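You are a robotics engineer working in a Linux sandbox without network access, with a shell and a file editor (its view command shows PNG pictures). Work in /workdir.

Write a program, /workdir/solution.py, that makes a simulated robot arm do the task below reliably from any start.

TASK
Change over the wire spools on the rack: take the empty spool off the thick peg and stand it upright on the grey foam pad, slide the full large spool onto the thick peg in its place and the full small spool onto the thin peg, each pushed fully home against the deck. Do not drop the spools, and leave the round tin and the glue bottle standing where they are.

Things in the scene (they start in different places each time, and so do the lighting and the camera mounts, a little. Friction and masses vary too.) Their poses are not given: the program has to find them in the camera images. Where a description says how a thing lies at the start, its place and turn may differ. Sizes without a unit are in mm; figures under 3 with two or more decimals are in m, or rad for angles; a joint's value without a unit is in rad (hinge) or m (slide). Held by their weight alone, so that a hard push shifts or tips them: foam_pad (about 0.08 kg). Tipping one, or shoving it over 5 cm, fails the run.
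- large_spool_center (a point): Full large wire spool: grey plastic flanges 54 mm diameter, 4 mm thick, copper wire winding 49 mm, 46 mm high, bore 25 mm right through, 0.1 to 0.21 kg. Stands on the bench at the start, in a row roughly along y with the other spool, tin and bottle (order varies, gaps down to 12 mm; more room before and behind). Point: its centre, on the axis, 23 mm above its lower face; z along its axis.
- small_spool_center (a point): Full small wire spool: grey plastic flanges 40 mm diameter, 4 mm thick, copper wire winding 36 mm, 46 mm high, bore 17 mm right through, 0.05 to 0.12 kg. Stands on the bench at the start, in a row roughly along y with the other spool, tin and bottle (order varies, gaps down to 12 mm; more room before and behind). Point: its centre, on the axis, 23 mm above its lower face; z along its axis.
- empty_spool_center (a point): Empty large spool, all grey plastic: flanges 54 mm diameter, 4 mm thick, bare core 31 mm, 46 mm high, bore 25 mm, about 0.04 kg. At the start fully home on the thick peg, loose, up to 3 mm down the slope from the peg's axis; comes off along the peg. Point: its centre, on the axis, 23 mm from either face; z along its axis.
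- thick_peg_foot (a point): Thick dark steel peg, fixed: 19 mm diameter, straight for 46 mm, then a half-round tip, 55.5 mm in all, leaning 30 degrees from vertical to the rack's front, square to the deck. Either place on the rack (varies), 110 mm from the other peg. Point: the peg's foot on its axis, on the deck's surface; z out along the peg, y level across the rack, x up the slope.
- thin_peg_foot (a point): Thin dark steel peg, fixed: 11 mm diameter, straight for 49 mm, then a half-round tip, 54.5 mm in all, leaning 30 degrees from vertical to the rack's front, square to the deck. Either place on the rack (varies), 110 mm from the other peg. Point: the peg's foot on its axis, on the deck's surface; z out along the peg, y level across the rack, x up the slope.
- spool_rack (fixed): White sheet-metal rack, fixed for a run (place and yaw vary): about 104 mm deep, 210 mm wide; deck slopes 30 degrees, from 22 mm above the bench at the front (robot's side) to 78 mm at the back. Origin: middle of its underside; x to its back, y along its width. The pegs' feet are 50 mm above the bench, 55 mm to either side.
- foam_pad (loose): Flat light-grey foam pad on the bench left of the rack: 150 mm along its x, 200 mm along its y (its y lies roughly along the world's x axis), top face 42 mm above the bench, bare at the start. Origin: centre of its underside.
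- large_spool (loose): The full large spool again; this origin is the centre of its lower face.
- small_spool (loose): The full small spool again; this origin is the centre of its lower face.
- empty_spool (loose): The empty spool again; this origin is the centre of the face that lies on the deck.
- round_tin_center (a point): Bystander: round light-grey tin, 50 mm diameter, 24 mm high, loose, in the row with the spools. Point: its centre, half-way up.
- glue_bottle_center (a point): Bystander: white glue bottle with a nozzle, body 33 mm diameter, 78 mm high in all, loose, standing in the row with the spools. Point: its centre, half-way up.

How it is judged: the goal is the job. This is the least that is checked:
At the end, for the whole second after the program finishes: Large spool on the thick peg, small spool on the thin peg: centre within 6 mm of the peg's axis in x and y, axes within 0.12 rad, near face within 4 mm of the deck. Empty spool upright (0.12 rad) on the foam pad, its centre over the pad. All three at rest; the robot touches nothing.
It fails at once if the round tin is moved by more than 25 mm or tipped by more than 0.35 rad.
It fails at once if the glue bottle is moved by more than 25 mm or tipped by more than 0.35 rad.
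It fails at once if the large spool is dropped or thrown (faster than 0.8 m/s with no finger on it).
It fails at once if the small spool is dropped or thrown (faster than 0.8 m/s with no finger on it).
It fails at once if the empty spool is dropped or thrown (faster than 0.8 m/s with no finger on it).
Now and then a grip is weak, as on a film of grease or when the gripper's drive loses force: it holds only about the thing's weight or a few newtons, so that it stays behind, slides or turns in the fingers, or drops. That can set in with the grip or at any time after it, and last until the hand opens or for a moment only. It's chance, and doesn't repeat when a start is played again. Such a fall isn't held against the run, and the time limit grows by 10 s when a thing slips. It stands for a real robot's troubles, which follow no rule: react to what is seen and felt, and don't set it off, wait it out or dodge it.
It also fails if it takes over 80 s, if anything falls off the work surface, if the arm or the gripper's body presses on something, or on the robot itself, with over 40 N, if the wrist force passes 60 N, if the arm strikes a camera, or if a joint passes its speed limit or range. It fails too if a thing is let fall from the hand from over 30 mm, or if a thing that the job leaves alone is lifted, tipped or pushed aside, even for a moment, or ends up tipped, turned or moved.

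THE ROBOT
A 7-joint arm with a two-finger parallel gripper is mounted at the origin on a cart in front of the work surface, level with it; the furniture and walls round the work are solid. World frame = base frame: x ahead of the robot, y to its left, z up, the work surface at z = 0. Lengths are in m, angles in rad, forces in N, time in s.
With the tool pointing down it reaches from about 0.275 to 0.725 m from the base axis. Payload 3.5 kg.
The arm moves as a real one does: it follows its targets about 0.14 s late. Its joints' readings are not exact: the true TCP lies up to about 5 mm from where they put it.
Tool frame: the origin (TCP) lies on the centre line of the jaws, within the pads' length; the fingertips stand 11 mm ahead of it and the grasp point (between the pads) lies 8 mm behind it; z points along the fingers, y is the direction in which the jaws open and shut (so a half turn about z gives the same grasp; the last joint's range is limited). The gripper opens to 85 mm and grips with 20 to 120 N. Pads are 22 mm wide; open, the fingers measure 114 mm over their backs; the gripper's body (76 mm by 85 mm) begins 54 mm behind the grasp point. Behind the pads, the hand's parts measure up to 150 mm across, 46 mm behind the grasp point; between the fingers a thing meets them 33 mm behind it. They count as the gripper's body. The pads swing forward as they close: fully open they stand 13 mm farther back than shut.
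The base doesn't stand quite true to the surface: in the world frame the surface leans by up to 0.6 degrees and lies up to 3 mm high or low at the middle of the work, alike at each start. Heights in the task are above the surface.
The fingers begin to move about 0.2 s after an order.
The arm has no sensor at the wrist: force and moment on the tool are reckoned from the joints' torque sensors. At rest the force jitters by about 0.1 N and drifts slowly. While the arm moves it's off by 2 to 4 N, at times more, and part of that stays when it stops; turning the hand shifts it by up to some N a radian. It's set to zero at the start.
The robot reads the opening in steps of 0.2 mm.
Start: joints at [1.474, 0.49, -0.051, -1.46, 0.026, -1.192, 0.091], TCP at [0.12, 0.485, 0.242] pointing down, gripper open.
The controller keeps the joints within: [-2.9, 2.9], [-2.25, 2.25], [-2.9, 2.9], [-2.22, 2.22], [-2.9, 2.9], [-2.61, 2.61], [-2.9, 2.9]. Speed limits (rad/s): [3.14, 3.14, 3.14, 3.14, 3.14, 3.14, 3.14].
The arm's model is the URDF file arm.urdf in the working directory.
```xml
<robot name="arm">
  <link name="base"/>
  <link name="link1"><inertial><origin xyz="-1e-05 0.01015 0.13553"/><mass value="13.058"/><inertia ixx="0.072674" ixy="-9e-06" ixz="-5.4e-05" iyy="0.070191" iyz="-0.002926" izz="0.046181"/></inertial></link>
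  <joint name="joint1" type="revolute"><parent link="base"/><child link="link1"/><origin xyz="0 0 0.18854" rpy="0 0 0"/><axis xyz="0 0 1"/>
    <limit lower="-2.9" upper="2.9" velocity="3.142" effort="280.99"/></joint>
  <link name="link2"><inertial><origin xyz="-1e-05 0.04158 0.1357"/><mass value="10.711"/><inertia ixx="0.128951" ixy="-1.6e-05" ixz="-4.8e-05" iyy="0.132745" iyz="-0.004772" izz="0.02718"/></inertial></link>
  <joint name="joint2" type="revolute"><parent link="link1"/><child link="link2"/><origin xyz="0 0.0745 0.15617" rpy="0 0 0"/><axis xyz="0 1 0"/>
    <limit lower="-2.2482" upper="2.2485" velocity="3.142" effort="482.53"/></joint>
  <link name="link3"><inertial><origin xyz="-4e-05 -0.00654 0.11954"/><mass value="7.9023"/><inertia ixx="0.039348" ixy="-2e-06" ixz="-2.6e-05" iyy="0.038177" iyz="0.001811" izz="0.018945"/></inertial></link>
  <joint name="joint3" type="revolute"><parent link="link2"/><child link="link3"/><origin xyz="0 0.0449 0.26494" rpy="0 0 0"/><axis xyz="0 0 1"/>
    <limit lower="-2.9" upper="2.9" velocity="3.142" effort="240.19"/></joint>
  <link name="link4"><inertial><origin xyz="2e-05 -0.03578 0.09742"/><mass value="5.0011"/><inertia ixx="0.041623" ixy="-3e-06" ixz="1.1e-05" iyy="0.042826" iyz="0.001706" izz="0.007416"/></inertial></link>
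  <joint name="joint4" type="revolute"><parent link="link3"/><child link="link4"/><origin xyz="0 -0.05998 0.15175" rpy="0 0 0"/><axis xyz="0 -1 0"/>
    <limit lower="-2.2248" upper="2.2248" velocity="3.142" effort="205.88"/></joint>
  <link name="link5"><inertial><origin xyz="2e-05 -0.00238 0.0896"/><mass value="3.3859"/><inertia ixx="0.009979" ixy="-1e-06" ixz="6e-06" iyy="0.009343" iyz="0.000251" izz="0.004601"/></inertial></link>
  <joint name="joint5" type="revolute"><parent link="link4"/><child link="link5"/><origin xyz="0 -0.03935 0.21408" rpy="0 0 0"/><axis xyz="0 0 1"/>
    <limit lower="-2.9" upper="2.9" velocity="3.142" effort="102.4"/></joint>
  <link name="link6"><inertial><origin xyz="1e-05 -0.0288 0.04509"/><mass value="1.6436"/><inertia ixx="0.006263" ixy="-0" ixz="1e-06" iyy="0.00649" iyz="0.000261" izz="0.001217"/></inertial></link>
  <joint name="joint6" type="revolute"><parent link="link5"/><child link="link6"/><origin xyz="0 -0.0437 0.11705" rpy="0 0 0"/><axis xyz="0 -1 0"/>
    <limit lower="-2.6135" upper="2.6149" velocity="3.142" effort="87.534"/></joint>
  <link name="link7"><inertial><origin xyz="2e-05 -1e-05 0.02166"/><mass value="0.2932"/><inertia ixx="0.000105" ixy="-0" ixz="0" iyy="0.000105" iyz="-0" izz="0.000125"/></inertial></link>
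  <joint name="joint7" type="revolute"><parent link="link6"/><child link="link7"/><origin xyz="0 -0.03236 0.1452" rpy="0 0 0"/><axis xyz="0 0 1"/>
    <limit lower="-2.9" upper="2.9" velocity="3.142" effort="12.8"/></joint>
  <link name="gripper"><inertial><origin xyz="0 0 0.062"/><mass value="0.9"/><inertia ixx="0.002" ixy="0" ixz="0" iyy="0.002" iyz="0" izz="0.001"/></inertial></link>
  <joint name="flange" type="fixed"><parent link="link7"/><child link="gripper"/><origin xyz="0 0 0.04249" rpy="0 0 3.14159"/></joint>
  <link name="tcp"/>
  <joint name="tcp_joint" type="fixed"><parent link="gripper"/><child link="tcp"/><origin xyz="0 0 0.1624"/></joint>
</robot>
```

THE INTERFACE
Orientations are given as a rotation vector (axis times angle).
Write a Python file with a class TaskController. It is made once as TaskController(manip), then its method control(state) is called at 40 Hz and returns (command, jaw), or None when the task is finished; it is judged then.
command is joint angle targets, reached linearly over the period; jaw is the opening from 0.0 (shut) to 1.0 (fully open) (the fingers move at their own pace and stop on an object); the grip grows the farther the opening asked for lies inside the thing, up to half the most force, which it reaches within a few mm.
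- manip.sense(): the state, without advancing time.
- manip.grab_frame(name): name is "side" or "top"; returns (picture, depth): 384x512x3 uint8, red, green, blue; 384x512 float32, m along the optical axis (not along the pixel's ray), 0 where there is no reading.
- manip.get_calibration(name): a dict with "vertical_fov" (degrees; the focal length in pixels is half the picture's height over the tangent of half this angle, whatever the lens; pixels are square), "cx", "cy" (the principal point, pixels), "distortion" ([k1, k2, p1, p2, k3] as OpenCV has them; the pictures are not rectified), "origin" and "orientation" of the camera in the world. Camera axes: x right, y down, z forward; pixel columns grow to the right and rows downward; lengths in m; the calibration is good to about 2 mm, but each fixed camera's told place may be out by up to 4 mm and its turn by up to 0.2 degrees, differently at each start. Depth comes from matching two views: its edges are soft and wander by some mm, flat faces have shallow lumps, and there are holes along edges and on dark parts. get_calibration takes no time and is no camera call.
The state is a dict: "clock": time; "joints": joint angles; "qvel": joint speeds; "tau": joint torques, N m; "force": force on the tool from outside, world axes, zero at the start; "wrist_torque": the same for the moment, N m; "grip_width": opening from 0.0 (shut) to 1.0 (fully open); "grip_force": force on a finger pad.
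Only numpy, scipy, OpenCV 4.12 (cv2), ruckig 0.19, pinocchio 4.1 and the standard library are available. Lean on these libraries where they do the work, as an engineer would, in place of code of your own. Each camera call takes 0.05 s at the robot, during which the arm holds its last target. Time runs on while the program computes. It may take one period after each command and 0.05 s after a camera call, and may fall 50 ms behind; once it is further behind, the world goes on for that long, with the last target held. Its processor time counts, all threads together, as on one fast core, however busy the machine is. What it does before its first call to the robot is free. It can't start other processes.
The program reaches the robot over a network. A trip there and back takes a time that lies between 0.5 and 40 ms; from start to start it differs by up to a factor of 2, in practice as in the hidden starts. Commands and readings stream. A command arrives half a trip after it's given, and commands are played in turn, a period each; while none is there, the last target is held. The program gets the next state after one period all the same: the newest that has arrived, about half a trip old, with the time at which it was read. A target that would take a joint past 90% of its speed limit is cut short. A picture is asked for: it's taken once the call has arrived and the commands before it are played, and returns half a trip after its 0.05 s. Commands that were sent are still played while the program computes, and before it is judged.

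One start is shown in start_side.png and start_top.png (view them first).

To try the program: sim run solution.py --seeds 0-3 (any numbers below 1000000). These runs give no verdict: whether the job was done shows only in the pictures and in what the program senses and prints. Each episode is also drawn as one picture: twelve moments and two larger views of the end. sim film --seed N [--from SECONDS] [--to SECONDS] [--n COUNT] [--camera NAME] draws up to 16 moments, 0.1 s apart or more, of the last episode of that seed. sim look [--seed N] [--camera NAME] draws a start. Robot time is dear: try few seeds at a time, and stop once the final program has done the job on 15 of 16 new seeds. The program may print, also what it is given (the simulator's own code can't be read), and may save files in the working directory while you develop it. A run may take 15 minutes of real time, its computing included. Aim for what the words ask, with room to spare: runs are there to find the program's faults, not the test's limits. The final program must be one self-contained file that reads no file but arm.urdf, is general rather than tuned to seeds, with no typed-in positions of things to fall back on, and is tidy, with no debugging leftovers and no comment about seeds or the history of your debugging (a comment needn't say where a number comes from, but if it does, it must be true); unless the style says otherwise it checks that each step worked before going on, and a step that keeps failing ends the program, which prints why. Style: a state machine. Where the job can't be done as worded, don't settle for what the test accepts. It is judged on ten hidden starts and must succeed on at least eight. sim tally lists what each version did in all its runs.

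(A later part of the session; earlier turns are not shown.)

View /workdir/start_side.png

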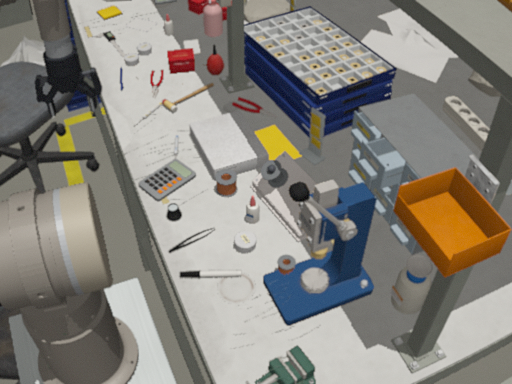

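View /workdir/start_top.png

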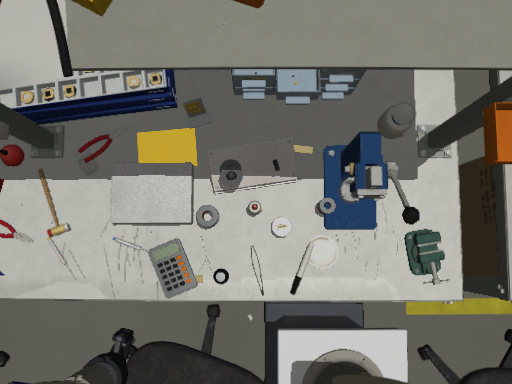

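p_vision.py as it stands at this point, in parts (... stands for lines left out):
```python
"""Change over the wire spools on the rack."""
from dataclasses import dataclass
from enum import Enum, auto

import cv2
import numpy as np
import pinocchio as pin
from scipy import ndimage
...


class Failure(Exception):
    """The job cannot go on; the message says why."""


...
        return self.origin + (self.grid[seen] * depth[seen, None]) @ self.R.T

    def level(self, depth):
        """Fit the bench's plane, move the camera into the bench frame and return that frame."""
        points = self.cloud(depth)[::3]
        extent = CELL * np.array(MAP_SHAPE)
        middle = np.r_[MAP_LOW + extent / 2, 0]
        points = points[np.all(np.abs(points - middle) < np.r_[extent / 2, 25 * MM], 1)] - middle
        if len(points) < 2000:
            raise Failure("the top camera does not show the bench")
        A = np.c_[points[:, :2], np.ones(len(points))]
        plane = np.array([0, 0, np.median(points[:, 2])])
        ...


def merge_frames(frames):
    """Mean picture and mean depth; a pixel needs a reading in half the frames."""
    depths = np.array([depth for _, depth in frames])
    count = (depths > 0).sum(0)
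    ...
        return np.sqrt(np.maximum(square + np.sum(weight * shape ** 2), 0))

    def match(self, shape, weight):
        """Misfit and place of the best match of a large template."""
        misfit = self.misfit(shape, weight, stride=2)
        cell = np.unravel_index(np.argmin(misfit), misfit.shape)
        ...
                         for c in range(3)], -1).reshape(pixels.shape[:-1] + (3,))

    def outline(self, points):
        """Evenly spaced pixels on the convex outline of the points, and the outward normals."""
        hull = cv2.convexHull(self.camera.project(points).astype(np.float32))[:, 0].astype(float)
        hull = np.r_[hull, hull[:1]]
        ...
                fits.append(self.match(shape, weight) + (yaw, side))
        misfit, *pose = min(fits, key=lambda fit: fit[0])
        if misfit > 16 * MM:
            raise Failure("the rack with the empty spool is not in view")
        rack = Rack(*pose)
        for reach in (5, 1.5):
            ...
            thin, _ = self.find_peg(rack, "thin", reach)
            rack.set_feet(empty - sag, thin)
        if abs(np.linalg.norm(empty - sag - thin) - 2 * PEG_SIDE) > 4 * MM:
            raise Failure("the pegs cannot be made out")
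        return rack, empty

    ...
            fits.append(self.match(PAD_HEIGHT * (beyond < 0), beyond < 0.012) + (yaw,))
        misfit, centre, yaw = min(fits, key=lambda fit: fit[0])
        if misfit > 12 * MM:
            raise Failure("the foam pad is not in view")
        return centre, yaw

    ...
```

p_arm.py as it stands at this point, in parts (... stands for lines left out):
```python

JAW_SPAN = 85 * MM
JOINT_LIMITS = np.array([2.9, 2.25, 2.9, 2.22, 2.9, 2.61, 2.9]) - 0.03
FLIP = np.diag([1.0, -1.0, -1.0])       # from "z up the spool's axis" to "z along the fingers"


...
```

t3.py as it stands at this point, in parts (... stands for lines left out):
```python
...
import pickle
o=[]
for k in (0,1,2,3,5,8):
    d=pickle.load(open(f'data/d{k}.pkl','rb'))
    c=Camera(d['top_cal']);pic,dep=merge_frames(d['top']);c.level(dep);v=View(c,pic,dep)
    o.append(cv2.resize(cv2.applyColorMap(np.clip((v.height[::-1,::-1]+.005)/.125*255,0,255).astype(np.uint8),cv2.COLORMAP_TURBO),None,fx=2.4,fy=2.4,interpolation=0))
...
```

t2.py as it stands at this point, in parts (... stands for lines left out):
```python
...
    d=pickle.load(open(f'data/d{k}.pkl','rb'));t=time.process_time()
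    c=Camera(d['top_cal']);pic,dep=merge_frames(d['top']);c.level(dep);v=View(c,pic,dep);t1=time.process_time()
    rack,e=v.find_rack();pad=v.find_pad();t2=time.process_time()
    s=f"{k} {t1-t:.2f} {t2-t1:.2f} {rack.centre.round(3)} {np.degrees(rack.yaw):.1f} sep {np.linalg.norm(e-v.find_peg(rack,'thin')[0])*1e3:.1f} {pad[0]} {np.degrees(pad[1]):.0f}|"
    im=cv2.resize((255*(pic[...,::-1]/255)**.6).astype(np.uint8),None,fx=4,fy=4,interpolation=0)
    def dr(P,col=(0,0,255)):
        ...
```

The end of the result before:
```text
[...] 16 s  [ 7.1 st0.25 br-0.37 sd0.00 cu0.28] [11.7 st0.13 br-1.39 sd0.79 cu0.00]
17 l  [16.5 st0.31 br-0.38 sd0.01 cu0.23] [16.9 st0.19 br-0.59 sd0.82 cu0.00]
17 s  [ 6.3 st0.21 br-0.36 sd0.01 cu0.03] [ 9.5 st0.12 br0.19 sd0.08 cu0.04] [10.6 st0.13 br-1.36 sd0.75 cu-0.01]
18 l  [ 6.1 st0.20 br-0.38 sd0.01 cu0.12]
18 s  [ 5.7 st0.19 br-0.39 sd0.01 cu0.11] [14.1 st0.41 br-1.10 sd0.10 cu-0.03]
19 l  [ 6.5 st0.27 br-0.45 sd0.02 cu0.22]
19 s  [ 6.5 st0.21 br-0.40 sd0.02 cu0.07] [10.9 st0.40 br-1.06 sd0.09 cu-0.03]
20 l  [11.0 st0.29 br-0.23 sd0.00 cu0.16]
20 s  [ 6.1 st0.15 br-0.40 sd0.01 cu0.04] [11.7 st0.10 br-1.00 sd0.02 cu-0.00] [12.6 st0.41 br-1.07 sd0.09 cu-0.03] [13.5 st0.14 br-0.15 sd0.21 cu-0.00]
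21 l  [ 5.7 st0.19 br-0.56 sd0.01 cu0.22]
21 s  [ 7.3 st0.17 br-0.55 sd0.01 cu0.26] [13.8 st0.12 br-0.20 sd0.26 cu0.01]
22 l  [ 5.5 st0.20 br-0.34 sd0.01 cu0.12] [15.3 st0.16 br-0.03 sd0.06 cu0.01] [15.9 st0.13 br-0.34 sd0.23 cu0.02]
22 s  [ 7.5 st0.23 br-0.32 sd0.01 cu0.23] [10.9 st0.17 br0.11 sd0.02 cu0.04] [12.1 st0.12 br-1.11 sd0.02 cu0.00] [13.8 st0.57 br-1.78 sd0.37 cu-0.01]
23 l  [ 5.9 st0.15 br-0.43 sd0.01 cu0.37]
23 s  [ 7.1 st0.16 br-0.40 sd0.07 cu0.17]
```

```bash
cd /workdir; cat > solution.py <<'E'
"""Change over the wire spools on the rack.

A state machine (TaskController) repeats: look, choose a spool, grip it, carry it, put it in
its place, check. Things are found with the top camera. A full spool is sighted in the hand in
front of its peg, so that the errors of camera and arm cancel, and is then pushed home by feel.
"""
from dataclasses import dataclass
from enum import Enum, auto
from functools import cached_property
from itertools import product

import cv2
import numpy as np
import pinocchio as pin
from scipy import ndimage

cv2.setNumThreads(1)

MM = 1e-3
DT = 0.025
EX, EY, EZ = np.eye(3)


class Failure(Exception):
    """The job cannot go on; the message says why."""


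class Setback(Exception):
    """A step did not work, but may if tried afresh."""


# ------------------------------------------------------------------ geometry

def rot(axis, angle):
    return pin.exp3(axis * angle)


def unit(v):
    return v / np.linalg.norm(v)


def moved(pose, shift):
    return pin.SE3(pose.rotation, pose.translation + shift)


def along(pose, distance):
    """The pose moved along its own z axis."""
    return moved(pose, distance * pose.rotation[:, 2])


def turned(pose, axis, angle):
    """The pose turned about one of its own axes."""
    return pin.SE3(pose.rotation @ rot(axis, angle), pose.translation)


def standing(point, yaw=0.0):
    return pin.SE3(rot(EZ, yaw), np.array(point, float))


def placed(pose, points):
    return points @ pose.rotation.T + pose.translation


def ring(radius, z, n=48):
    a = np.linspace(0, 2 * np.pi, n, endpoint=False)
    return np.c_[radius * np.cos(a), radius * np.sin(a), np.full(n, z)]


# ---------------------------------------------------------------- the things

@dataclass(frozen=True)
class Peg:
    name: str
    radius: float
    length: float


@dataclass(frozen=True)
class Spool:
    """Its frame: origin in the centre of the lower face, z up the axis."""
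    name: str
    radius: float       # of the flanges
    core: float         # radius between the flanges
    bore: float
    peg: Peg


THICK = Peg("thick peg", 9.5 * MM, 55.5 * MM)
THIN = Peg("thin peg", 5.5 * MM, 54.5 * MM)
EMPTY = Spool("empty spool", 27 * MM, 15.5 * MM, 12.5 * MM, THICK)
LARGE = Spool("large spool", 27 * MM, 24.5 * MM, 12.5 * MM, THICK)
SMALL = Spool("small spool", 20 * MM, 18 * MM, 8.5 * MM, THIN)
HEIGHT, FLANGE = 46 * MM, 4 * MM
SAG = 2.5 * MM          # how far down the slope a loose spool usually sits from its peg's axis
SLOPE = np.radians(30)
RACK_HALF = np.array([52, 105]) * MM
PEG_HEIGHT, PEG_SIDE = 50 * MM, 55 * MM
PAD_HALF, PAD_HEIGHT = np.array([75, 100]) * MM, 42 * MM
BOTTLE_RADIUS, BOTTLE_HEIGHT = 16.5 * MM, 78 * MM


class Rest(Enum):
    UPRIGHT = auto()
    ON_PEG = auto()
    LYING = auto()


@dataclass
class Whereabouts:
    rest: Rest
    pose: pin.SE3


@dataclass
class Rack:
    centre: np.ndarray
    yaw: float
    thick_side: int     # +1 if the thick peg is on the rack's left

    def foot(self, peg):
        """Frame at the peg's foot: x up the slope, y across the rack, z out along the peg."""
        frame = rot(EZ, self.yaw) @ rot(EY, -SLOPE)
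        side = self.thick_side if peg is THICK else -self.thick_side
        return pin.SE3(frame, np.r_[self.centre, PEG_HEIGHT] + side * PEG_SIDE * frame[:, 1])

    def seat(self, peg):
        """Pose of a spool that rests at home on the peg."""
        foot = self.foot(peg)
        return moved(foot, -SAG * foot.rotation[:, 0])

    def through(self, thick, thin):
        """The rack with its pegs' feet at these points, or None if they are not its pegs."""
        across = (thick - thin) * self.thick_side
        if abs(np.linalg.norm(across) - 2 * PEG_SIDE) > 4 * MM:
            return None
        return Rack((thick + thin)[:2] / 2, np.arctan2(-across[0], across[1]), self.thick_side)


@dataclass
class Pad:
    pose: pin.SE3       # centre of the top face

    def margin(self, point):
        """How far inside the pad's edges the point lies."""
        return np.min(PAD_HALF - np.abs(self.pose.actInv(point)[:2]))


# -------------------------------------------------------------------- vision
# Everything is reckoned in the bench frame: the world frame, levelled on the bench.

CELL = 2.5 * MM
MAP_LOW, MAP_SHAPE = np.array([0.2, -0.3]), (232, 400)      # the bench within the arm's reach
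MAP_XY = MAP_LOW + CELL * np.moveaxis(np.indices(MAP_SHAPE), 0, -1)


def disc(point, radius):
    """The map's cells round a point."""
    return np.hypot(MAP_XY[..., 0] - point[0], MAP_XY[..., 1] - point[1]) < radius


def cell_of(points):
    cells = np.round((points[..., :2] - MAP_LOW) / CELL).astype(int)
    return tuple(np.moveaxis(np.clip(cells, 0, np.array(MAP_SHAPE) - 1), -1, 0))


def template_grid(half, yaw=0.0):
    """Coordinates, in a frame turned by yaw, of the cells of a square template."""
    axis = CELL * np.arange(-round(half / CELL), round(half / CELL) + 1)
    x, y = np.meshgrid(axis, axis, indexing="ij")
    return x * np.cos(yaw) + y * np.sin(yaw), y * np.cos(yaw) - x * np.sin(yaw)


def misfit_map(height, shape, weight, stride=1):
    """RMS difference between a height map and a template centred on each of its cells."""
    shape = cv2.GaussianBlur(np.float32(shape), (0, 0), 1.7)
    height, shape, weight = (np.float32(a[::stride, ::stride]) for a in (height, shape, weight))
    weight = weight / weight.sum()
    square = cv2.filter2D(height ** 2, -1, weight) - 2 * cv2.filter2D(height, -1, weight * shape)
    return np.sqrt(np.maximum(square + np.sum(weight * shape ** 2), 0))


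def best_match(height, shape, weight):
    """Misfit and place of the best match of a large template."""
    misfit = misfit_map(height, shape, weight, stride=2)
    cell = np.unravel_index(np.argmin(misfit), misfit.shape)
    return float(misfit[cell]), MAP_XY[::2, ::2][cell]


def round_matches(height, radius, top, bore=0.0, floor=0.0):
    """Misfits and places of the best few matches of an upright cylinder."""
    r = np.hypot(*template_grid(radius + 12 * MM))
    weight = (r < radius) + 0.5 * ((r >= radius) & (r < radius + 10 * MM))
    misfit = misfit_map(height, floor + top * ((r < radius) & (r >= bore)), weight)
    best = (misfit == ndimage.minimum_filter(misfit, 9)) & (misfit < 22 * MM)
    return sorted(zip(misfit[best], MAP_XY[best]), key=lambda match: match[0])[:10]


# Kinds of edge, as functions of the change in log colour from inside an outline to outside it.
def any_edge(change):
    return np.abs(change).mean(-1)


def dark_inside(change):
    return change.mean(-1)


def copper_outside(change):
    return change[..., 0] - change[..., 1]


def copper_inside(change):
    return -copper_outside(change)


class Camera:
    def __init__(self, calibration):
        focal = 192 / np.tan(np.radians(calibration["vertical_fov"]) / 2)
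        self.K = np.array([[focal, 0, calibration["cx"]], [0, focal, calibration["cy"]], [0, 0, 1]])
        self.distortion = np.array(calibration["distortion"], float)
        self.pose = pin.SE3(pin.exp3(np.array(calibration["orientation"], float)),
                            np.array(calibration["origin"], float))
        self.rays = self.unproject(np.dstack(np.meshgrid(np.arange(512.0), np.arange(384.0))))

    def unproject(self, pixels):
        xy = cv2.undistortPoints(pixels.reshape(-1, 1, 2), self.K, self.distortion).reshape(pixels.shape)
        return np.concatenate([xy, np.ones_like(xy[..., :1])], -1)

    def project(self, points):
        local = placed(self.pose.inverse(), np.reshape(points, (-1, 3)))
        pixels = cv2.projectPoints(local, np.zeros(3), np.zeros(3), self.K, self.distortion)[0]
        return pixels.reshape(np.shape(points)[:-1] + (2,))

    def displacement(self, point, pixel_shift, normal):
        """The move of a point, square to the normal, that shifts its image by so much."""
        ray = self.pose.rotation @ self.unproject(self.project(point) + pixel_shift)
        offset = point - self.pose.translation
        return ray * (offset @ normal) / (ray @ normal) - offset

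    def cloud(self, depth):
        seen = depth > 0
        return placed(self.pose, self.rays[seen] * depth[seen, None])

    def level(self, depth):
        """Fit the bench's plane, move the camera into the bench frame and return that frame."""
        half = np.r_[CELL * np.array(MAP_SHAPE) / 2, 25 * MM]
        middle = np.r_[MAP_LOW + half[:2], 0]
        points = self.cloud(depth)[::3] - middle
        points = points[np.all(np.abs(points) < half, 1)]
        if len(points) < 2000:
            raise Failure("the top camera does not show the bench")
        A = np.c_[points[:, :2], np.ones(len(points))]
        plane = np.array([0, 0, np.median(points[:, 2])])
        for band in np.array([10, 6, 4, 3, 3]) * MM:
            near = np.abs(points[:, 2] - A @ plane) < band
            plane = np.linalg.lstsq(A[near], points[near, 2], rcond=None)[0]
        lean = pin.exp3(np.array([plane[1], -plane[0], 0]))
        bench = pin.SE3(lean, middle - lean @ middle)
        self.pose = bench.actInv(moved(self.pose, -plane[2] * EZ))
        return bench


def merge_frames(frames):
    """Mean picture and mean depth; a pixel needs a reading in half the frames."""
    depths = np.array([depth for _, depth in frames])
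    count = (depths > 0).sum(0)
    depth = np.where(2 * count >= len(frames), depths.sum(0) / np.maximum(count, 1), 0)
    return np.mean([picture for picture, _ in frames], 0, dtype=np.float32), depth


class View:
    """A look through the top camera: heights find things roughly, edges in the picture exactly."""

    def __init__(self, camera, picture, depth):
        self.camera, self.depth = camera, depth
        self.shade = cv2.GaussianBlur(np.log(picture + 12), (0, 0), 0.5)

    @cached_property
    def points(self):
        """The points seen on and over the mapped bench, below the shelf."""
        points = self.camera.cloud(self.depth)
        low, high = np.r_[MAP_XY[0, 0], -0.02], np.r_[MAP_XY[-1, -1], 0.42]
        return points[np.all((points > low) & (points < high), 1)]

    @cached_property
    def height(self):
        """Height map, cut off above the things of the job."""
        index = np.ravel_multi_index(cell_of(self.points), MAP_SHAPE)
        total, count = (
            cv2.GaussianBlur(np.bincount(index, w, np.prod(MAP_SHAPE)).reshape(MAP_SHAPE), (0, 0), 0.6)
            for w in (np.minimum(self.points[:, 2], 0.12), np.ones(len(index))))
        nearest = ndimage.distance_transform_edt(count < 0.1, return_distances=False, return_indices=True)
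        return np.float32(total / np.maximum(count, 1e-6))[tuple(nearest)]

    def sample(self, pixels):
        flat = np.float32(pixels).reshape(len(pixels), -1, 2)
        return cv2.remap(self.shade, flat, None, cv2.INTER_LINEAR).reshape(pixels.shape[:-1] + (3,))

    def outline(self, points):
        """Evenly spaced pixels on the convex outline of the points, and the outward normals."""
        hull = np.float64(cv2.convexHull(np.float32(self.camera.project(points)))[:, 0])
        hull = np.r_[hull, hull[:1]]
        length = np.r_[0, np.cumsum(np.linalg.norm(np.diff(hull, axis=0), axis=1))]
        steps = np.linspace(0, length[-1], int(length[-1]) + 8, endpoint=False)
        pixels = np.c_[np.interp(steps, length, hull[:, 0]), np.interp(steps, length, hull[:, 1])]
        tangent = np.roll(pixels, -1, 0) - np.roll(pixels, 1, 0)
        normals = tangent[:, ::-1] * [1, -1] / np.linalg.norm(tangent, axis=1, keepdims=True)
        return pixels, normals * np.sign(np.sum(normals * (pixels - pixels.mean(0))))

    def snap(self, pose, shapes, edge, reach, far_side=False):
        """Slide the outlines of shapes, given in the pose's frame, onto the picture's edges.

        Searches `reach` pixels each way. With far_side, uses only the arc that the hand leaves
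        in view. Returns the move in the pose's xy plane and the strength of the edges.
        """
        outlines = [self.outline(placed(pose, shape)) for shape in shapes]
        pixels, normals = (np.concatenate(part) for part in zip(*outlines))
        if far_side:
            foot, head = self.camera.project(placed(pose, np.outer([0, HEIGHT], EZ)))
            ahead = self.camera.project(pose.act(HEIGHT * EX)) - foot
            keep = normals @ unit(unit(foot - head) + unit(ahead)) > np.cos(1.0)
            pixels, normals = pixels[keep], normals[keep]
        shift = np.zeros(2)
        for span, step in ((reach, 0.5), (0.5, 0.1)):
            axis = np.arange(-span, span + step / 2, step)
            shifts = shift + np.dstack(np.meshgrid(axis, axis)).reshape(-1, 2)
            at = pixels + shifts[:, None]
            response = edge(self.sample(at + 0.6 * normals) - self.sample(at - 0.6 * normals))
            strength = np.sqrt(np.maximum(response, 0) + 0.01).mean(1)
            shift = shifts[np.argmax(strength)]
        anchor = pose.act(np.concatenate(shapes).mean(0))
        return self.camera.displacement(anchor, shift, pose.rotation[:, 2]), strength.max() ** 2 - 0.01

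    def find_peg(self, foot, peg, reach):
        cap = [ring(peg.radius * np.cos(a), peg.length - peg.radius * (1 - np.sin(a)))
               for a in np.linspace(0, 1.5, 6)]
        shape = np.concatenate(cap + [ring(peg.radius, 0)])
        return foot.translation + self.snap(foot, [shape], dark_inside, reach)[0]

    def find_outline(self, pose, spool, reach, far_side=False):
        """Where a spool stands out dark against the deck."""
        shape = np.r_[ring(spool.radius, 0), ring(spool.radius, HEIGHT)]
        shift, strength = self.snap(pose, [shape], dark_inside, reach, far_side)
        return moved(pose, shift), strength

    def find_rack(self):
        """The rack, and the pose of the empty spool on it."""
        fits = []
        for yaw, side in product(np.radians(np.arange(-32, 33, 4)), (1, -1)):
            x, y = template_grid(0.13, yaw)
            deck = (np.abs(x) < RACK_HALF[0]) & (np.abs(y) < RACK_HALF[1])
            front = (x > -RACK_HALF[0] - 12 * MM) & (x < 20 * MM) & (np.abs(y) < RACK_HALF[1] + 12 * MM)
            top = np.hypot((x + HEIGHT * np.sin(SLOPE)) / np.cos(SLOPE), y - side * PEG_SIDE) < EMPTY.radius
            shape = deck * (PEG_HEIGHT + x * np.tan(SLOPE)) + top * HEIGHT / np.cos(SLOPE)
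            fits.append(best_match(self.height, shape, front) + (yaw, side))
        misfit, *place = min(fits, key=lambda fit: fit[0])
        if misfit > 16 * MM:
            raise Setback("the rack with the empty spool is not in view")
        rack = Rack(*place)
        for reach in (5, 1.5):
            empty, _ = self.find_outline(rack.seat(THICK), EMPTY, reach)
            rack = rack.through(empty.act(SAG * EX), self.find_peg(rack.foot(THIN), THIN, reach))
            if rack is None:
                raise Setback("the pegs cannot be made out")
        return rack, empty

    def find_pad(self):
        fits = []
        for yaw in np.radians(np.arange(-90, 90, 6)):
            x, y = template_grid(0.14, yaw)
            beyond = np.maximum(np.abs(x) - PAD_HALF[0], np.abs(y) - PAD_HALF[1])
            fits.append(best_match(self.height, PAD_HEIGHT * (beyond < 0), beyond < 12 * MM) + (yaw,))
        misfit, centre, yaw = min(fits, key=lambda fit: fit[0])
        if misfit > 12 * MM:
            raise Setback("the foam pad is not in view")
        return Pad(standing(np.r_[centre, PAD_HEIGHT], yaw))

    def find_bottle(self):
        """The tall thin thing with the red nozzle."""
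        nozzle = 0.9 * BOTTLE_HEIGHT
        patch = np.concatenate([ring(r * MM, nozzle, 4 * r) for r in range(1, 14)])
        for _, xy in round_matches(self.height, BOTTLE_RADIUS, 0.8 * BOTTLE_HEIGHT):
            points = patch + np.r_[xy, 0]
            redness = copper_outside(self.sample(self.camera.project(points)))
            red = redness > np.median(redness) + 0.3
            if red.mean() > 0.04:
                return points[red].mean(0)
        raise Setback("the glue bottle is not in view")

    def find_upright(self, spool, floor, allowed):
        """An even grey ring at a spool's height, at a place that is allowed; or None."""
        fits = []
        for misfit, xy in round_matches(self.height, spool.radius, HEIGHT, spool.bore, floor):
            pose = standing(np.r_[xy, floor])
            if not allowed(pose.translation):
                continue
            shift, strength = self.snap(pose, [ring(spool.radius, HEIGHT), ring(spool.bore, HEIGHT)], any_edge, 4)
            pose = moved(pose, shift)
            flange, around = (self.sample(self.camera.project(placed(pose, ring(r, HEIGHT)))).mean(1)
                              for r in ((spool.radius + spool.bore) / 2, spool.radius + 8 * MM))
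            roughness = np.percentile(np.abs(np.diff(flange)), 70)
            brightness = np.median(flange) - np.percentile(around, 75)
            if strength > 0.1 and roughness < 0.04 and -0.9 < brightness < 0.15:
                fits.append((15 * misfit + 3 * roughness + max(brightness, 0) - min(strength, 0.3), pose))
        return min(fits, key=lambda fit: fit[0])[1] if fits else None

    def find_winding(self, pose, spool):
        """Sight a full spool that is tilted like the pegs, by the two edges of its copper band.

        Returns its pose and how far it is turned about its y axis from the pose given; or None.
        """
        upper, lower = HEIGHT - FLANGE, FLANGE
        turn = 0.0
        for reach in (8, 2, 1):
            head, head_strength = self.snap(pose, [ring(spool.radius, upper)], copper_outside, reach, True)
            foot, foot_strength = self.snap(pose, [ring(spool.core, lower)], copper_inside, reach, True)
            step = np.arctan2((head - foot) @ pose.rotation[:, 0], upper - lower)
            skew = (head - foot) @ pose.rotation[:, 1]
            middle = turned(along(moved(pose, (head + foot) / 2), HEIGHT / 2), EY, step)
            pose, turn = along(middle, -HEIGHT / 2), turn + step
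        if min(head_strength, foot_strength) < 0.08 or abs(skew) > 3.5 * MM:
            return None
        return pose, turn


# ------------------------------------------------------- the hand and its room

JAW_SPAN = 85 * MM
FLIP = np.diag([1.0, -1.0, -1.0])       # from "z up the spool's axis" to "z along the fingers"
DEEP, SHALLOW = 17 * MM, 6 * MM         # how far the TCP reaches past the middle of the upper flange


def flange_grip(lean, depth):
    """The tool's pose in the frame of a spool held by its upper flange."""
    return along(pin.SE3(rot(EY, lean) @ FLIP, (HEIGHT - FLANGE / 2) * EZ), depth)


def hand_points(opening):
    """Points on the fingers, knuckles, body and wrist, in the tool frame."""
    def block(xs, ys, zs):
        return np.array(list(product(xs, np.r_[ys, np.negative(ys)], zs)))

    half = opening / MM / 2
    tip = 11 - 13 * (opening / JAW_SPAN) ** 2
    parts = [block((-11, 0, 11), (half, half + 7, half + 14), tip - np.array([0, 6, 14, 24, 36])),
             block((-17, 0, 17), (half + 20,), (-35,)),
             block((-17, 0, 17), (45, 62 + 0.3 * half), (-54, -70, -90))]
    parts += [ring(41, z, 14) for z in range(-62, -300, -30)]
    parts += [ring(65, z, 14) for z in (-310, -350)]
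    return np.concatenate(parts) * MM


def spool_points(spool):
    return np.concatenate([ring(spool.radius, z, 16) for z in (0, HEIGHT / 2, HEIGHT)] + [ring(spool.bore, 0, 8)])


class Obstacles:
    """Distances to the things on the bench, each taken to be solid from its top down."""
    LAYER, MARGIN = 5 * MM, 18 * MM

    def __init__(self, tops):
        levels = np.arange(2 * self.LAYER, 0.42, self.LAYER)
        self.layers = np.array([cv2.distanceTransform(np.uint8(tops < z), cv2.DIST_L2, 5) for z in levels])

    def crowding(self, poses, points):
        """A cost that grows as the points, carried through the poses, come near to anything."""
        world = np.array([placed(pose, points) for pose in poses])
        row, column = cell_of(world)
        own = (world[..., 2] / self.LAYER).astype(int) - 2
        distance = np.full(own.shape, self.MARGIN)
        for below in range(4):
            layer = np.clip(own - below, 0, len(self.layers) - 1)
            rise = np.maximum(world[..., 2] - (layer + 2) * self.LAYER, 0)
            distance = np.minimum(distance, np.hypot(CELL * np.minimum(self.layers[layer, row, column], 99), rise))
        return float(np.sum((1 - distance.min(0) / self.MARGIN) ** 3))


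class Scene:
    """What is known of the bench and of where each spool is."""

    def __init__(self, view):
        self.rack, empty = view.find_rack()
        self.pad = view.find_pad()
        bottle = view.find_bottle()
        self.spools = {EMPTY: Whereabouts(Rest.ON_PEG, empty)}
        for spool in (LARGE, SMALL):
            pose = view.find_upright(spool, 0.0, lambda point: self.is_clear(point, spool))
            if pose is None:
                raise Setback(f"the {spool.name} is not in view")
            self.spools[spool] = Whereabouts(Rest.UPRIGHT, pose)
        self.first_stand = {spool: self.spools[spool].pose for spool in (LARGE, SMALL)}

        self.fixed = view.height.copy()     # the height map without the spools
        tall = view.points[view.points[:, 2] > 0.1]
        np.maximum.at(self.fixed, cell_of(tall), tall[:, 2])
        for spool, pose in self.first_stand.items():
            self.fixed[disc(pose.translation, spool.radius + 11 * MM) & (self.fixed < 0.06)] = 0
        deck = PEG_HEIGHT + (MAP_XY - self.rack.centre) @ rot(EZ, self.rack.yaw)[:2, 0] * np.tan(SLOPE)
        covered = disc(empty.act(HEIGHT * EZ), EMPTY.radius + 11 * MM)
        self.fixed[covered] = np.minimum(self.fixed, deck)[covered]
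        self.fixed[disc(bottle, BOTTLE_RADIUS + 2 * MM)] = BOTTLE_HEIGHT

    def is_clear(self, point, spool):
        """Whether the place is not that of another spool."""
        return all(np.linalg.norm((where.pose.act(HEIGHT / 2 * EZ) - point)[:2]) > 30 * MM
                   for other, where in self.spools.items() if other is not spool)

    def obstacles(self, without):
        tops = self.fixed.copy()
        for peg in (THICK, THIN):
            tip = self.rack.foot(peg).act(peg.length * EZ)
            if without.peg is not peg:
                tops[disc(tip, peg.radius + 3 * MM)] = tip[2]
        for spool, where in self.spools.items():
            if spool is not without:
                body = [ring(spool.radius * r, z, 60) for r in np.linspace(0.1, 1.05, 12)
                        for z in np.linspace(0, HEIGHT, 12)]
                points = placed(where.pose, np.concatenate(body))
                np.maximum.at(tops, cell_of(points), points[:, 2])
        return Obstacles(cv2.dilate(tops, np.ones((2, 2))))

    def is_done(self, spool):
        where = self.spools[spool]
        if spool is EMPTY:
            return where.rest is Rest.UPRIGHT and self.pad.margin(where.pose.translation) > EMPTY.radius
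        return where.rest is Rest.ON_PEG

    def find_on_peg(self, view, spool):
        seat = self.rack.seat(spool.peg)
        if spool is EMPTY:
            pose, strength = view.find_outline(seat, spool, 2)
            top = placed(pose, ring(20 * MM, HEIGHT))
            filled = np.median(view.height[cell_of(top)] - top[:, 2]) > -25 * MM
            return pose if filled and strength > 0.1 and view.find_winding(seat, LARGE) is None else None
        pose, turn = view.find_winding(seat, spool) or (None, np.inf)
        if abs(turn) < 0.15 and np.linalg.norm(pose.translation - seat.translation) < 7 * MM:
            return pin.SE3(seat.rotation, pose.translation)
        return None

    def locate(self, view, spool):
        """Find a spool afresh, wherever it has got to."""
        self.spools.pop(spool, None)
        pose = self.find_on_peg(view, spool)
        if pose is not None:
            return Whereabouts(Rest.ON_PEG, pose)
        for floor in (PAD_HEIGHT, 0.0):
            pose = view.find_upright(spool, floor, lambda point: self.is_clear(point, spool)
                                     and (self.pad.margin(point) > 0) == (floor > 0))
            if pose is not None:
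                return Whereabouts(Rest.UPRIGHT, pose)
        raise Setback(f"the {spool.name} cannot be found")

    def update(self, view, last_handled):
        for spool in sorted((EMPTY, LARGE, SMALL), key=lambda spool: spool is last_handled):
            self.spools[spool] = self.locate(view, spool)
        if all(where.rest is not Rest.ON_PEG for where in self.spools.values()):
            feet = (view.find_peg(self.rack.foot(peg), peg, 2) for peg in (THICK, THIN))
            self.rack = self.rack.through(*feet) or self.rack


# ----------------------------------------------------------------------- arm

JOINT_LIMITS = np.array([2.9, 2.25, 2.9, 2.22, 2.9, 2.61, 2.9]) - 0.02
SPEED, ACCELERATION, TURN_RATE = 0.5, 1.6, 1.7


def trajectory(start, waypoints, dt):
    """Poses along minimum-jerk legs; each leg begins before the last ends, rounding the corner."""
    legs, end, last = [], 0.0, 0.0
    for a, b in zip([start] + waypoints, waypoints):
        shift, turn = b.translation - a.translation, pin.log3(a.rotation.T @ b.rotation)
        distance, angle = np.linalg.norm(shift), np.linalg.norm(turn)
        duration = max(1.875 * distance / SPEED, np.sqrt(5.8 * distance / ACCELERATION),
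                       1.875 * angle / TURN_RATE, np.sqrt(5.8 * angle / (4 * TURN_RATE)), 0.2)
        begin = end - 0.4 * min(duration, last)
        legs.append((begin, duration, shift, turn))
        end, last = begin + duration, duration
    poses = []
    for t in np.arange(dt, end + dt, dt):
        rotation, position = start.rotation, start.translation
        for begin, duration, shift, turn in legs:
            u = min(max((t - begin) / duration, 0), 1)
            u = u ** 3 * (10 - 15 * u + 6 * u * u)
            rotation, position = rotation @ pin.exp3(u * turn), position + u * shift
        poses.append(pin.SE3(rotation, position))
    return poses


class Arm:
    """Kinematics and motions. A motion is a generator that yields once a control period."""

    def __init__(self):
        self.model = pin.buildModelFromUrdf("arm.urdf")
        self.data = self.model.createData()
        self.tcp = self.model.getFrameId("tcp")
        self.bench = pin.SE3.Identity()     # the bench frame as the joint readings have it
        self.state = self.q = None
        self.opening = JAW_SPAN
        self.held_width = None

    def forward(self, q):
        pin.framesForwardKinematics(self.model, self.data, q)
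        return self.bench.actInv(self.data.oMf[self.tcp])

    def inverse(self, pose, q, steps=3):
        """Damped Newton steps from q. The spare freedom keeps joint 5 near zero, clear of singularities."""
        for _ in range(steps):
            error = pin.log6(self.forward(q).actInv(pose)).vector
            J = pin.computeFrameJacobian(self.model, self.data, q, self.tcp, pin.LOCAL)
            posture = np.clip(-0.3 * q[4], -0.005, 0.005) * np.eye(7)[4]
            dq = posture + J.T @ np.linalg.solve(J @ J.T + 1e-5 * np.eye(6), error - J @ posture)
            q = np.clip(q + dq / max(1, np.abs(dq).max() / 0.4), -JOINT_LIMITS, JOINT_LIMITS)
        return q

    @property
    def target(self):
        return self.forward(self.q)

    @property
    def actual(self):
        return self.forward(self.state["joints"])

    @property
    def width(self):
        return self.state["grip_width"] * JAW_SPAN

    def recalibrate(self, error):
        """Take in that the camera sees the hand displaced by this much from where the readings put it."""
        self.bench = moved(self.bench, -error)

    def step(self, pose=None):
        if pose is not None:
            q = self.inverse(pose, self.q)
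            self.q = self.q + (q - self.q) / max(1, np.abs(q - self.q).max() / (2.4 * DT))
        yield
        if self.held_width is not None and self.width < self.held_width - 7 * MM:
            self.held_width = None
            raise Setback("the spool has slipped out of the fingers")

    def wait(self, seconds):
        for _ in range(round(seconds / DT)):
            yield from self.step()

    def move(self, *waypoints, settle=0.0):
        for pose in trajectory(self.target, list(waypoints), DT):
            yield from self.step(pose)
        yield from self.wait(settle)
        if np.linalg.norm(self.target.translation - waypoints[-1].translation) > 2 * MM:
            raise Setback("a place is out of the arm's reach")

    def close(self, width):
        """Close on a thing of this width, the last of the way gently."""
        for opening in np.arange(width + 8 * MM, width - 10 * MM, -60 * MM * DT):
            self.opening = opening
            yield from self.step()
        yield from self.wait(0.4)
        if abs(self.width - width) > 7 * MM:
            raise Setback("the fingers did not close on the spool")
        if self.state["grip_force"] < 25:
            raise Setback("the grip is weak")
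        self.held_width = width

    def open(self, opening):
        self.held_width = None
        self.opening = min(opening, JAW_SPAN)
        for _ in range(60):
            yield from self.step()
            if self.width > self.opening - 4 * MM:
                return
        raise Failure("the gripper does not open")

    def feel(self, direction, distance, speed, stop_force, give=True):
        """Move along a direction, giving way to forces from the side, until something holds the hand up.

        speed is a function of the distance gone. Returns the distance gone, and the force that
        stopped the hand or None if nothing did.
        """
        start, origin = self.target, self.actual.translation
        zero = self.state["force"].copy()
        ordered, sideways, held_up = 0.0, np.zeros(3), []
        for _ in range(round(15 / DT)):
            gone = (self.actual.translation - origin) @ direction
            force = self.state["force"] - zero
            against = -force @ direction
            side = force + against * direction
            push = np.linalg.norm(side)
            if max(abs(against), push) < 3:
                zero += 0.03 * force
            if give and push > 3:
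                sideways += unit(side) * min(1.2 * MM * (push - 3), 10 * MM) * DT
            ordered = min(ordered + speed(gone) * DT, distance)
            if against > stop_force or (held_up and against > stop_force / 2):
                ordered = min(ordered, gone + 0.7 * MM)
                held_up.append((gone, sideways.copy()))
            else:
                held_up = []
            if len(held_up) > 14 and (gone - held_up[-14][0] < 0.3 * MM
                                      and np.linalg.norm(sideways - held_up[-14][1]) < 0.4 * MM
                                      or len(held_up) > 80):
                return gone, force
            if ordered >= distance and not held_up:
                return gone, None
            yield from self.step(moved(start, ordered * direction + sideways))
        raise Setback("the hand makes no headway")


# ------------------------------------------------------------- state machine

class State(Enum):
    SURVEY = auto()
    LOOK = auto()
    CHOOSE = auto()
    GRIP = auto()
    PULL_OFF = auto()
    SET_DOWN = auto()
    PRESENT = auto()
    ALIGN = auto()
    PUSH_HOME = auto()
    RELEASE = auto()
    RECOVER = auto()
    DONE = auto()


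LOOKOUT = pin.SE3(rot(EZ, 0.6) @ FLIP, np.array([0.2, 0.43, 0.2]))     # the arm hides nothing from here
CRUISE = 0.135          # height of the TCP at which the empty hand clears the things of the job
HOVER = 75 * MM         # from the deck to a spool held in front of its peg
MAX_SETBACKS = 4        # for each spool


class TaskController:
    def __init__(self, manip):
        self.manip = manip
        self.arm = Arm()
        self.calibration = manip.get_calibration("top")
        self.camera = self.scene = self.obstacles = None
        self.spool = None           # the spool being dealt with
        self.grip = None            # the tool's pose in that spool's frame
        self.left_at = None         # where the hand stood it down, by the joint readings
        self.misses = 0             # tries at the peg with the present grip
        self.setbacks = {}
        self.state = State.SURVEY
        self.machine = self.run()

    def control(self, state):
        self.arm.state = state
        if self.arm.q is None:
            self.arm.q = np.array(state["joints"], float)
        try:
            next(self.machine)
        except StopIteration:
            return None
        return self.arm.q, self.arm.opening / JAW_SPAN

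    def run(self):
        """Each state is a method of its name: it moves the arm and returns the next state."""
        try:
            while self.state is not State.DONE:
                try:
                    self.state = yield from getattr(self, self.state.name.lower())()
                except Setback as setback:
                    self.note_setback(setback)
                    self.state = State.RECOVER if self.scene else State.SURVEY
            self.report("done: both full spools are home and the empty one stands on the pad")
        except Failure as failure:
            self.report(f"giving up in {self.state.name}: {failure}")

    def report(self, text):
        print(f"{self.arm.state['clock']:5.1f} s  {text}")

    def note_setback(self, why):
        self.setbacks[self.spool] = self.setbacks.get(self.spool, 0) + 1
        if self.setbacks[self.spool] > MAX_SETBACKS:
            raise Failure(f"{why}, after {MAX_SETBACKS} setbacks already")
        self.report(f"setback in {self.state.name}{f' ({self.spool.name})' if self.spool else ''}: {why}")

    # -- helpers

    def frames(self, count):
        return merge_frames([self.manip.grab_frame("top") for _ in range(count)])

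    def glance(self):
        return View(self.camera, *self.frames(1))

    def spool_pose(self):
        return self.arm.actual * self.grip.inverse()

    def open_width(self):
        return 2 * self.spool.radius + 24 * MM

    def clearest(self, routes):
        """Of the routes, the first of those that keep the hand and its load best clear of things."""
        points = hand_points(self.arm.opening)
        if self.arm.held_width:
            points = np.r_[points, placed(self.grip.inverse(), spool_points(self.spool))]
        start = self.arm.target
        costs = [self.obstacles.crowding(trajectory(start, route, 0.06), points) + 0.03 * rank
                 for rank, route in enumerate(routes)]
        return routes[int(np.argmin(costs))]

    def routes(self, goal, approach, heights):
        """Ways up from here to one of the heights, across, and in to the goal through `approach`."""
        here = self.arm.target
        routes = []
        for height, swerve, way in product(heights, (0, 1, 2), (EZ, -here.rotation[:, 2])):
            route = [approach, goal]
            rise = height - here.translation[2]
            if swerve:
                middle = pin.SE3.Interpolate(here, approach, 0.3)
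                place = np.r_[(here.translation + approach.translation)[:2] / 2, max(height, middle.translation[2])]
                route.insert(0, pin.SE3(middle.rotation, place + 0.05 * swerve * EY))
            if rise > 3 * MM:
                route.insert(0, moved(here, way * rise / way[2]))
            routes.append(route)
        return routes

    def choose_grip(self, where):
        """The spool's frame, turned to suit the jaws, and the grip that leaves the hand most room."""
        if where.rest is Rest.ON_PEG:
            return where.pose, flange_grip(0, DEEP)
        points, options = hand_points(self.open_width()), []
        for yaw, lean, depth in product(np.radians(np.arange(-90, 121, 15)), (0, 0.13, 0.26), (DEEP, SHALLOW)):
            frame, grip = standing(where.pose.translation, yaw), flange_grip(lean, depth)
            way_in = [along(frame * grip, -back) for back in np.arange(0, 0.1, 0.015)]
            liking = 0.05 * abs(yaw - self.scene.rack.yaw) + 2 * lean + 0.5 * (depth == SHALLOW)
            options.append((self.obstacles.crowding(way_in, points) + liking, frame, grip))
        return min(options, key=lambda option: option[0])[1:]

    def stand_for(self, spool):
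        """Where to stand a spool: the empty one on the pad, a full one back where it came from."""
        if spool is EMPTY:
            centre = self.scene.pad.pose.translation
            return standing(centre - 20 * MM * unit(centre * [1, 1, 0]), np.pi / 2)
        return self.scene.first_stand[spool]

    # -- states

    def survey(self):
        """Find the bench and everything on it."""
        picture, depth = self.frames(6)
        self.camera = Camera(self.calibration)
        self.arm.bench = self.camera.level(depth)
        self.scene = Scene(View(self.camera, picture, depth))
        yield from self.arm.step()
        return State.CHOOSE

    def look(self):
        """Get out of the camera's way and see where the spools are."""
        if np.linalg.norm(self.arm.target.translation - LOOKOUT.translation) > 0.01:
            yield from self.arm.move(*self.clearest(self.routes(LOOKOUT, LOOKOUT, [CRUISE + 0.01]))[:-1])
        self.scene.update(View(self.camera, *self.frames(4)), self.spool)
        if self.left_at is not None:
            jaws = self.left_at.rotation[:, 1]
            error = self.scene.spools[self.spool].pose.translation - self.left_at.translation
            if np.linalg.norm(error[:2]) < 15 * MM:
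                self.arm.recalibrate(jaws * (error @ jaws))
            self.left_at = None
        return State.CHOOSE

    def choose(self):
        yield from self.arm.step()
        to_do = [spool for spool in (EMPTY, LARGE, SMALL) if not self.scene.is_done(spool)]
        if not to_do:
            return State.DONE
        self.spool, self.misses = to_do[0], 0
        self.obstacles = self.scene.obstacles(without=self.spool)
        return State.GRIP

    def grip_(self):
        arm, where = self.arm, self.scene.spools[self.spool]
        frame, self.grip = self.choose_grip(where)
        tool = frame * self.grip
        arm.opening = self.open_width()
        above = along(tool, -max(0.06, (CRUISE - tool.translation[2]) / -tool.rotation[2, 2]))
        yield from arm.move(*self.clearest(self.routes(tool, above, [CRUISE, CRUISE + 0.04])), settle=0.05)
        yield from arm.close(2 * self.spool.radius)
        if where.rest is Rest.ON_PEG:
            return State.PULL_OFF
        if self.spool is EMPTY:
            return State.SET_DOWN
        self.scene.first_stand[self.spool] = frame
        return State.PRESENT

    def pull_off(self):
        """Draw the empty spool off along its peg."""
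        arm, felt = self.arm, self.spool_pose()
        seen, strength = self.glance().find_outline(felt, self.spool, 4, far_side=True)
        across, out = felt.rotation[:, 1], felt.rotation[:, 2]
        if strength > 0.1:
            arm.recalibrate(across * ((seen.translation - felt.translation) @ across))
        yield from arm.move(along(arm.actual, -2 * MM), settle=0.1)
        _, force = yield from arm.feel(out, HOVER, lambda gone: min(0.025 + 2 * max(gone, 0), 0.07), 25)
        if force is not None:
            raise Setback("the spool sticks on the peg")
        return State.SET_DOWN

    def set_down(self):
        arm = self.arm
        stand = self.stand_for(self.spool)
        tool = stand * self.grip
        above = moved(tool, max(0.05, CRUISE - tool.translation[2]) * EZ)
        route = self.clearest(self.routes(moved(tool, 25 * MM * EZ), above, [CRUISE, CRUISE + 0.03]))
        yield from arm.move(*route, settle=0.2)
        _, force = yield from arm.feel(-EZ, 40 * MM, lambda gone: 14 * MM, 5, give=False)
        if force is None:
            raise Setback("the spool did not meet anything to stand on")
        self.left_at = self.spool_pose()
        yield from arm.open(self.open_width())
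        yield from arm.move(along(arm.target, -45 * MM))
        return State.LOOK

    def hover_pose(self):
        """The tool's pose with the spool in front of its peg and the hand clear of the camera's view of it."""
        spool = along(self.scene.rack.foot(self.spool.peg), HOVER)
        lean = np.arcsin(-self.grip.rotation[0, 2])
        return turned(spool, EY, -lean) * self.grip

    def present(self):
        """Carry a full spool to the front of its peg, no higher than it must go."""
        hover = self.hover_pose()
        front = moved(hover, -45 * MM * rot(EZ, self.scene.rack.yaw)[:, 0])
        heights = self.arm.target.translation[2] + np.array([30, 60, 80, 100, 125]) * MM
        yield from self.arm.move(*self.clearest(self.routes(hover, front, heights)), settle=0.3)
        return State.ALIGN

    def align(self):
        """See how the spool sits in the hand, and line it up with the peg."""
        seen, turn = self.glance().find_winding(self.spool_pose(), self.spool) or (None, np.inf)
        if abs(turn) > 0.3:
            self.note_setback("the spool has turned in the fingers; gripping it afresh")
            return State.SET_DOWN
        if abs(turn) < 0.07:
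            seen = along(turned(along(seen, HEIGHT / 2), EY, -turn), -HEIGHT / 2)
        self.grip = seen.actInv(self.arm.actual)
        start = along(self.scene.rack.foot(self.spool.peg), HOVER - 6 * MM)
        yield from self.arm.move(start * self.grip, settle=0.15)
        return State.PUSH_HOME

    def push_home(self):
        arm, foot = self.arm, self.scene.rack.foot(self.spool.peg)
        gap = foot.actInv(self.spool_pose().translation)[2]
        gone, force = yield from arm.feel(-foot.rotation[:, 2], gap + 12 * MM,
                                          lambda gone: 13 * MM if gone < gap - 5 * MM else 7 * MM, 9)
        if force is not None and gap - gone < 30 * MM:
            return State.RELEASE
        self.misses += 1
        self.report(f"the {self.spool.name} stopped {(gap - gone) / MM:.0f} mm short of the deck")
        yield from arm.move(along(arm.target, -(HOVER - gap + gone)), self.hover_pose(), settle=0.3)
        if self.misses < 2:
            return State.ALIGN
        self.note_setback("the spool does not go onto the peg; gripping it afresh")
        return State.SET_DOWN

    def release(self):
        """Let go of a spool that is home, draw back and see that it stays."""
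        arm = self.arm
        yield from arm.open(self.open_width())
        yield from arm.move(moved(arm.target, HOVER * self.scene.rack.foot(self.spool.peg).rotation[:, 2]))
        if self.spool is SMALL:
            return State.LOOK
        yield from arm.wait(0.1)
        pose = self.scene.find_on_peg(self.glance(), self.spool)
        if pose is None:
            return State.LOOK
        self.scene.spools[self.spool] = Whereabouts(Rest.ON_PEG, pose)
        return State.CHOOSE

    def recover(self):
        """Get the hand free after a setback, without letting anything fall."""
        arm = self.arm
        self.left_at = None
        yield from arm.wait(0.2)
        if arm.held_width and arm.actual.translation[2] > 0.11:
            return State.SET_DOWN
        yield from arm.open(self.open_width())
        if arm.target.translation[2] < CRUISE:
            yield from arm.move(along(arm.target, -60 * MM))
        return State.LOOK
E
sed -i 's/GRIP = auto/GRASP = auto/; s/State.GRIP/State.GRASP/; s/def grip_(self)/def grasp(self)/' solution.py
cat > dev.py <<'E'

# ---- development logging, appended to a copy of the solution
import pickle, zlib
_Base = TaskController
class TaskController(_Base):
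    def __init__(s, m):
        super().__init__(m); s.log=[]; s.pics=[]; s.prev=None
        s.id='%04x'%(zlib.crc32(np.array(s.calibration['origin']).tobytes())&0xffff); print('id',s.id); s.line=''
        feel=s.arm.feel; rec=s.arm.recalibrate
        def f2(*a,**k):
            r=yield from feel(*a,**k); s.line+=f" <gone {r[0]*1e3:.1f}/{a[1]*1e3:.0f} F{None if r[1] is None else r[1].round(0)}>"; return r
        def r2(e): s.line+=f" <recal {(e*1e3).round(1)}>"; rec(e)
        s.arm.feel=f2; s.arm.recalibrate=r2
        fw=View.find_winding
        def fw2(v,pose,sp):
            r=fw(v,pose,sp)
            if s.state in (State.ALIGN,State.RELEASE): s.line+=" <seen None>" if r is None else f" <seen {(pose.actInv(r[0].translation)*1e3).round(1)} {np.degrees(r[1]):.1f}deg>"
            return r
        View.find_winding=fw2
    def choose_grip(s,w):
        f,g=super().choose_grip(w); s.line+=f" <{s.spool.name} {w.rest.name} {f.translation.round(3)} yaw {np.degrees(np.arctan2(-f.rotation[0,1],f.rotation[1,1])):.0f} lean {np.degrees(np.arcsin(-g.rotation[0,2])):.0f} z {g.translation[2]*1e3:.0f}>"; return f,g
    def frames(s,n):
        r=super().frames(n)
        s.pics.append(dict(state=s.state.name,t=s.arm.state['clock'],pic=r[0].astype(np.float16),dep=r[1].astype(np.float32),tool=s.arm.actual.homogeneous,grip=None if s.grip is None else s.grip.homogeneous,spool=s.spool and s.spool.name)); return r
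    def save(s):
        print(s.line); pickle.dump(dict(log=s.log,pics=s.pics,cal=s.calibration),open(f'logs/{s.id}.pkl','wb'))
    def control(s, st):
        try: r=super().control(st)
        except Exception:
            s.save(); raise
        if s.state!=s.prev:
            if s.state is State.GRASP: s.line+='\n'
            s.line+=f" {s.state.name}@{st['clock']:.1f}"; s.prev=s.state
        P=s.arm.actual
        s.log.append(dict(st,tag=s.state.name,p=P.translation.copy(),R=P.rotation.copy(),c=s.arm.target.translation.copy(),jaw=s.arm.opening/JAW_SPAN,qc=s.arm.q.copy()))
        if r is None or (st['clock']>79.5 and not hasattr(s,'sv')): s.sv=1; s.save()
        return r
E
mkdir -p logs; cat > t8.py <<'E'
from solution import *
import pickle,time,glob
for k in range(24):
    d=pickle.load(open(f'data/d{k}.pkl','rb'));t=time.process_time()
    class M:
        i=0
        def get_calibration(s,n): return d['top_cal']
        def grab_frame(s,n): s.i+=1;return d['top'][s.i%len(d['top'])]
    c=TaskController(M());c.control(d['st']);t1=time.process_time();s=f"{k} {t1-t:.2f}"
    for sp in (LARGE,SMALL):
        c.spool=sp;c.obstacles=c.scene.obstacles(sp);f,g=c.choose_grip(c.scene.spools[sp])
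        s+=f" {f.translation[:2].round(3)} yaw {np.degrees(np.arctan2(-f.rotation[0,1],f.rotation[1,1])):.0f} lean {np.degrees(np.arcsin(-g.rotation[0,2])):.0f} z {g.translation[2]*1e3:.0f} crowd {c.obstacles.crowding([along(f*g,-b) for b in np.arange(0,.1,.015)],hand_points(c.open_width())):.1f} |"
    print(s,round(time.process_time()-t1,2))
E
python3 t8.py
```

```text
0 1.65 [0.401 0.149] yaw 15 lean -0 z 27 crowd 0.0 | [0.438 0.229] yaw 15 lean -0 z 27 crowd 0.0 | 0.62
1 1.42 [0.491 0.27 ] yaw -0 lean -0 z 27 crowd 0.0 | [0.423 0.316] yaw 90 lean -0 z 27 crowd 0.1 | 0.47
2 1.33 [0.489 0.274] yaw -0 lean -0 z 27 crowd 0.0 | [0.451 0.176] yaw -15 lean -0 z 27 crowd 0.0 | 0.36
3 1.38 [0.467 0.274] yaw 15 lean -0 z 27 crowd 0.0 | [0.468 0.079] yaw 60 lean -0 z 27 crowd 0.3 | 0.25
4 1.37 [0.465 0.253] yaw -0 lean -0 z 27 crowd 0.0 | [0.493 0.096] yaw 60 lean -0 z 27 crowd 0.0 | 0.41
5 1.42 [0.397 0.134] yaw -30 lean -0 z 27 crowd 0.0 | [0.543 0.058] yaw 90 lean 7 z 38 crowd 0.1 | 0.35
6 1.40 [0.462 0.076] yaw 90 lean -0 z 27 crowd 0.0 | [0.489 0.271] yaw 75 lean -0 z 27 crowd 0.0 | 0.47
7 1.37 [0.508 0.054] yaw 105 lean 15 z 38 crowd 0.2 | [0.441 0.088] yaw -60 lean -0 z 27 crowd 0.0 | 0.55
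8 1.31 [0.454 0.053] yaw 90 lean 15 z 38 crowd 0.0 | [0.519 0.137] yaw -0 lean -0 z 27 crowd 0.0 | 0.37
9 1.40 [0.466 0.113] yaw 15 lean -0 z 27 crowd 0.0 | [0.399 0.149] yaw 15 lean -0 z 27 crowd 0.0 | 0.22
10 1.35 [0.44  0.242] yaw 45 lean -0 z 27 crowd 0.0 | [0.49  0.101] yaw 45 lean -0 z 27 crowd 0.0 | 0.21
11 1.37 [0.445 0.062] yaw 90 lean 7 z 38 crowd 0.0 | [0.412 0.288] yaw 30 lean -0 z 27 crowd 0.0 | 0.26
12 1.36 [0.464 0.051] yaw 105 lean 15 z 38 crowd 0.1 | [0.466 0.125] yaw 60 lean -0 z 27 crowd 0.0 | 0.23
13 1.36 [0.467 0.219] yaw -45 lean -0 z 27 crowd 0.0 | [0.525 0.062] yaw 90 lean 7 z 38 crowd 0.2 | 0.35
14 1.53 [0.443 0.26 ] yaw 15 lean -0 z 27 crowd 0.0 | [0.376 0.346] yaw 15 lean -0 z 27 crowd 0.0 | 0.52
15 1.51 [0.46  0.297] yaw -45 lean -0 z 27 crowd 0.0 | [0.384 0.319] yaw 15 lean -0 z 27 crowd 0.0 | 0.42
16 1.45 [0.496 0.205] yaw -0 lean -0 z 27 crowd 0.0 | [0.455 0.114] yaw -0 lean -0 z 27 crowd 0.0 | 0.38
17 1.38 [0.492 0.056] yaw 90 lean 15 z 38 crowd 0.4 | [0.39  0.186] yaw -30 lean -0 z 27 crowd 0.0 | 0.38
18 1.42 [0.435 0.138] yaw -30 lean -0 z 27 crowd 0.0 | [0.491 0.221] yaw 15 lean -0 z 27 crowd 0.0 | 0.96
19 1.45 [0.534 0.156] yaw -0 lean -0 z 27 crowd 0.0 | [0.445 0.307] yaw 30 lean -0 z 27 crowd 0.0 | 0.55
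20 1.41 [0.46  0.055] yaw 105 lean 15 z 38 crowd 0.1 | [0.41  0.271] yaw -0 lean -0 z 27 crowd 0.0 | 0.56
21 1.51 [0.414 0.163] yaw 15 lean -0 z 27 crowd 0.0 | [0.48  0.265] yaw -15 lean -0 z 27 crowd 0.0 | 1.62
22 1.55 [0.4   0.138] yaw 15 lean -0 z 27 crowd 0.0 | [0.433 0.342] yaw 75 lean -0 z 27 crowd 0.0 | 0.81
23 1.41 [0.507 0.14 ] yaw -0 lean -0 z 27 crowd 0.0 | [0.351 0.32 ] yaw -0 lean -0 z 27 crowd 0.0 | 0.4
```

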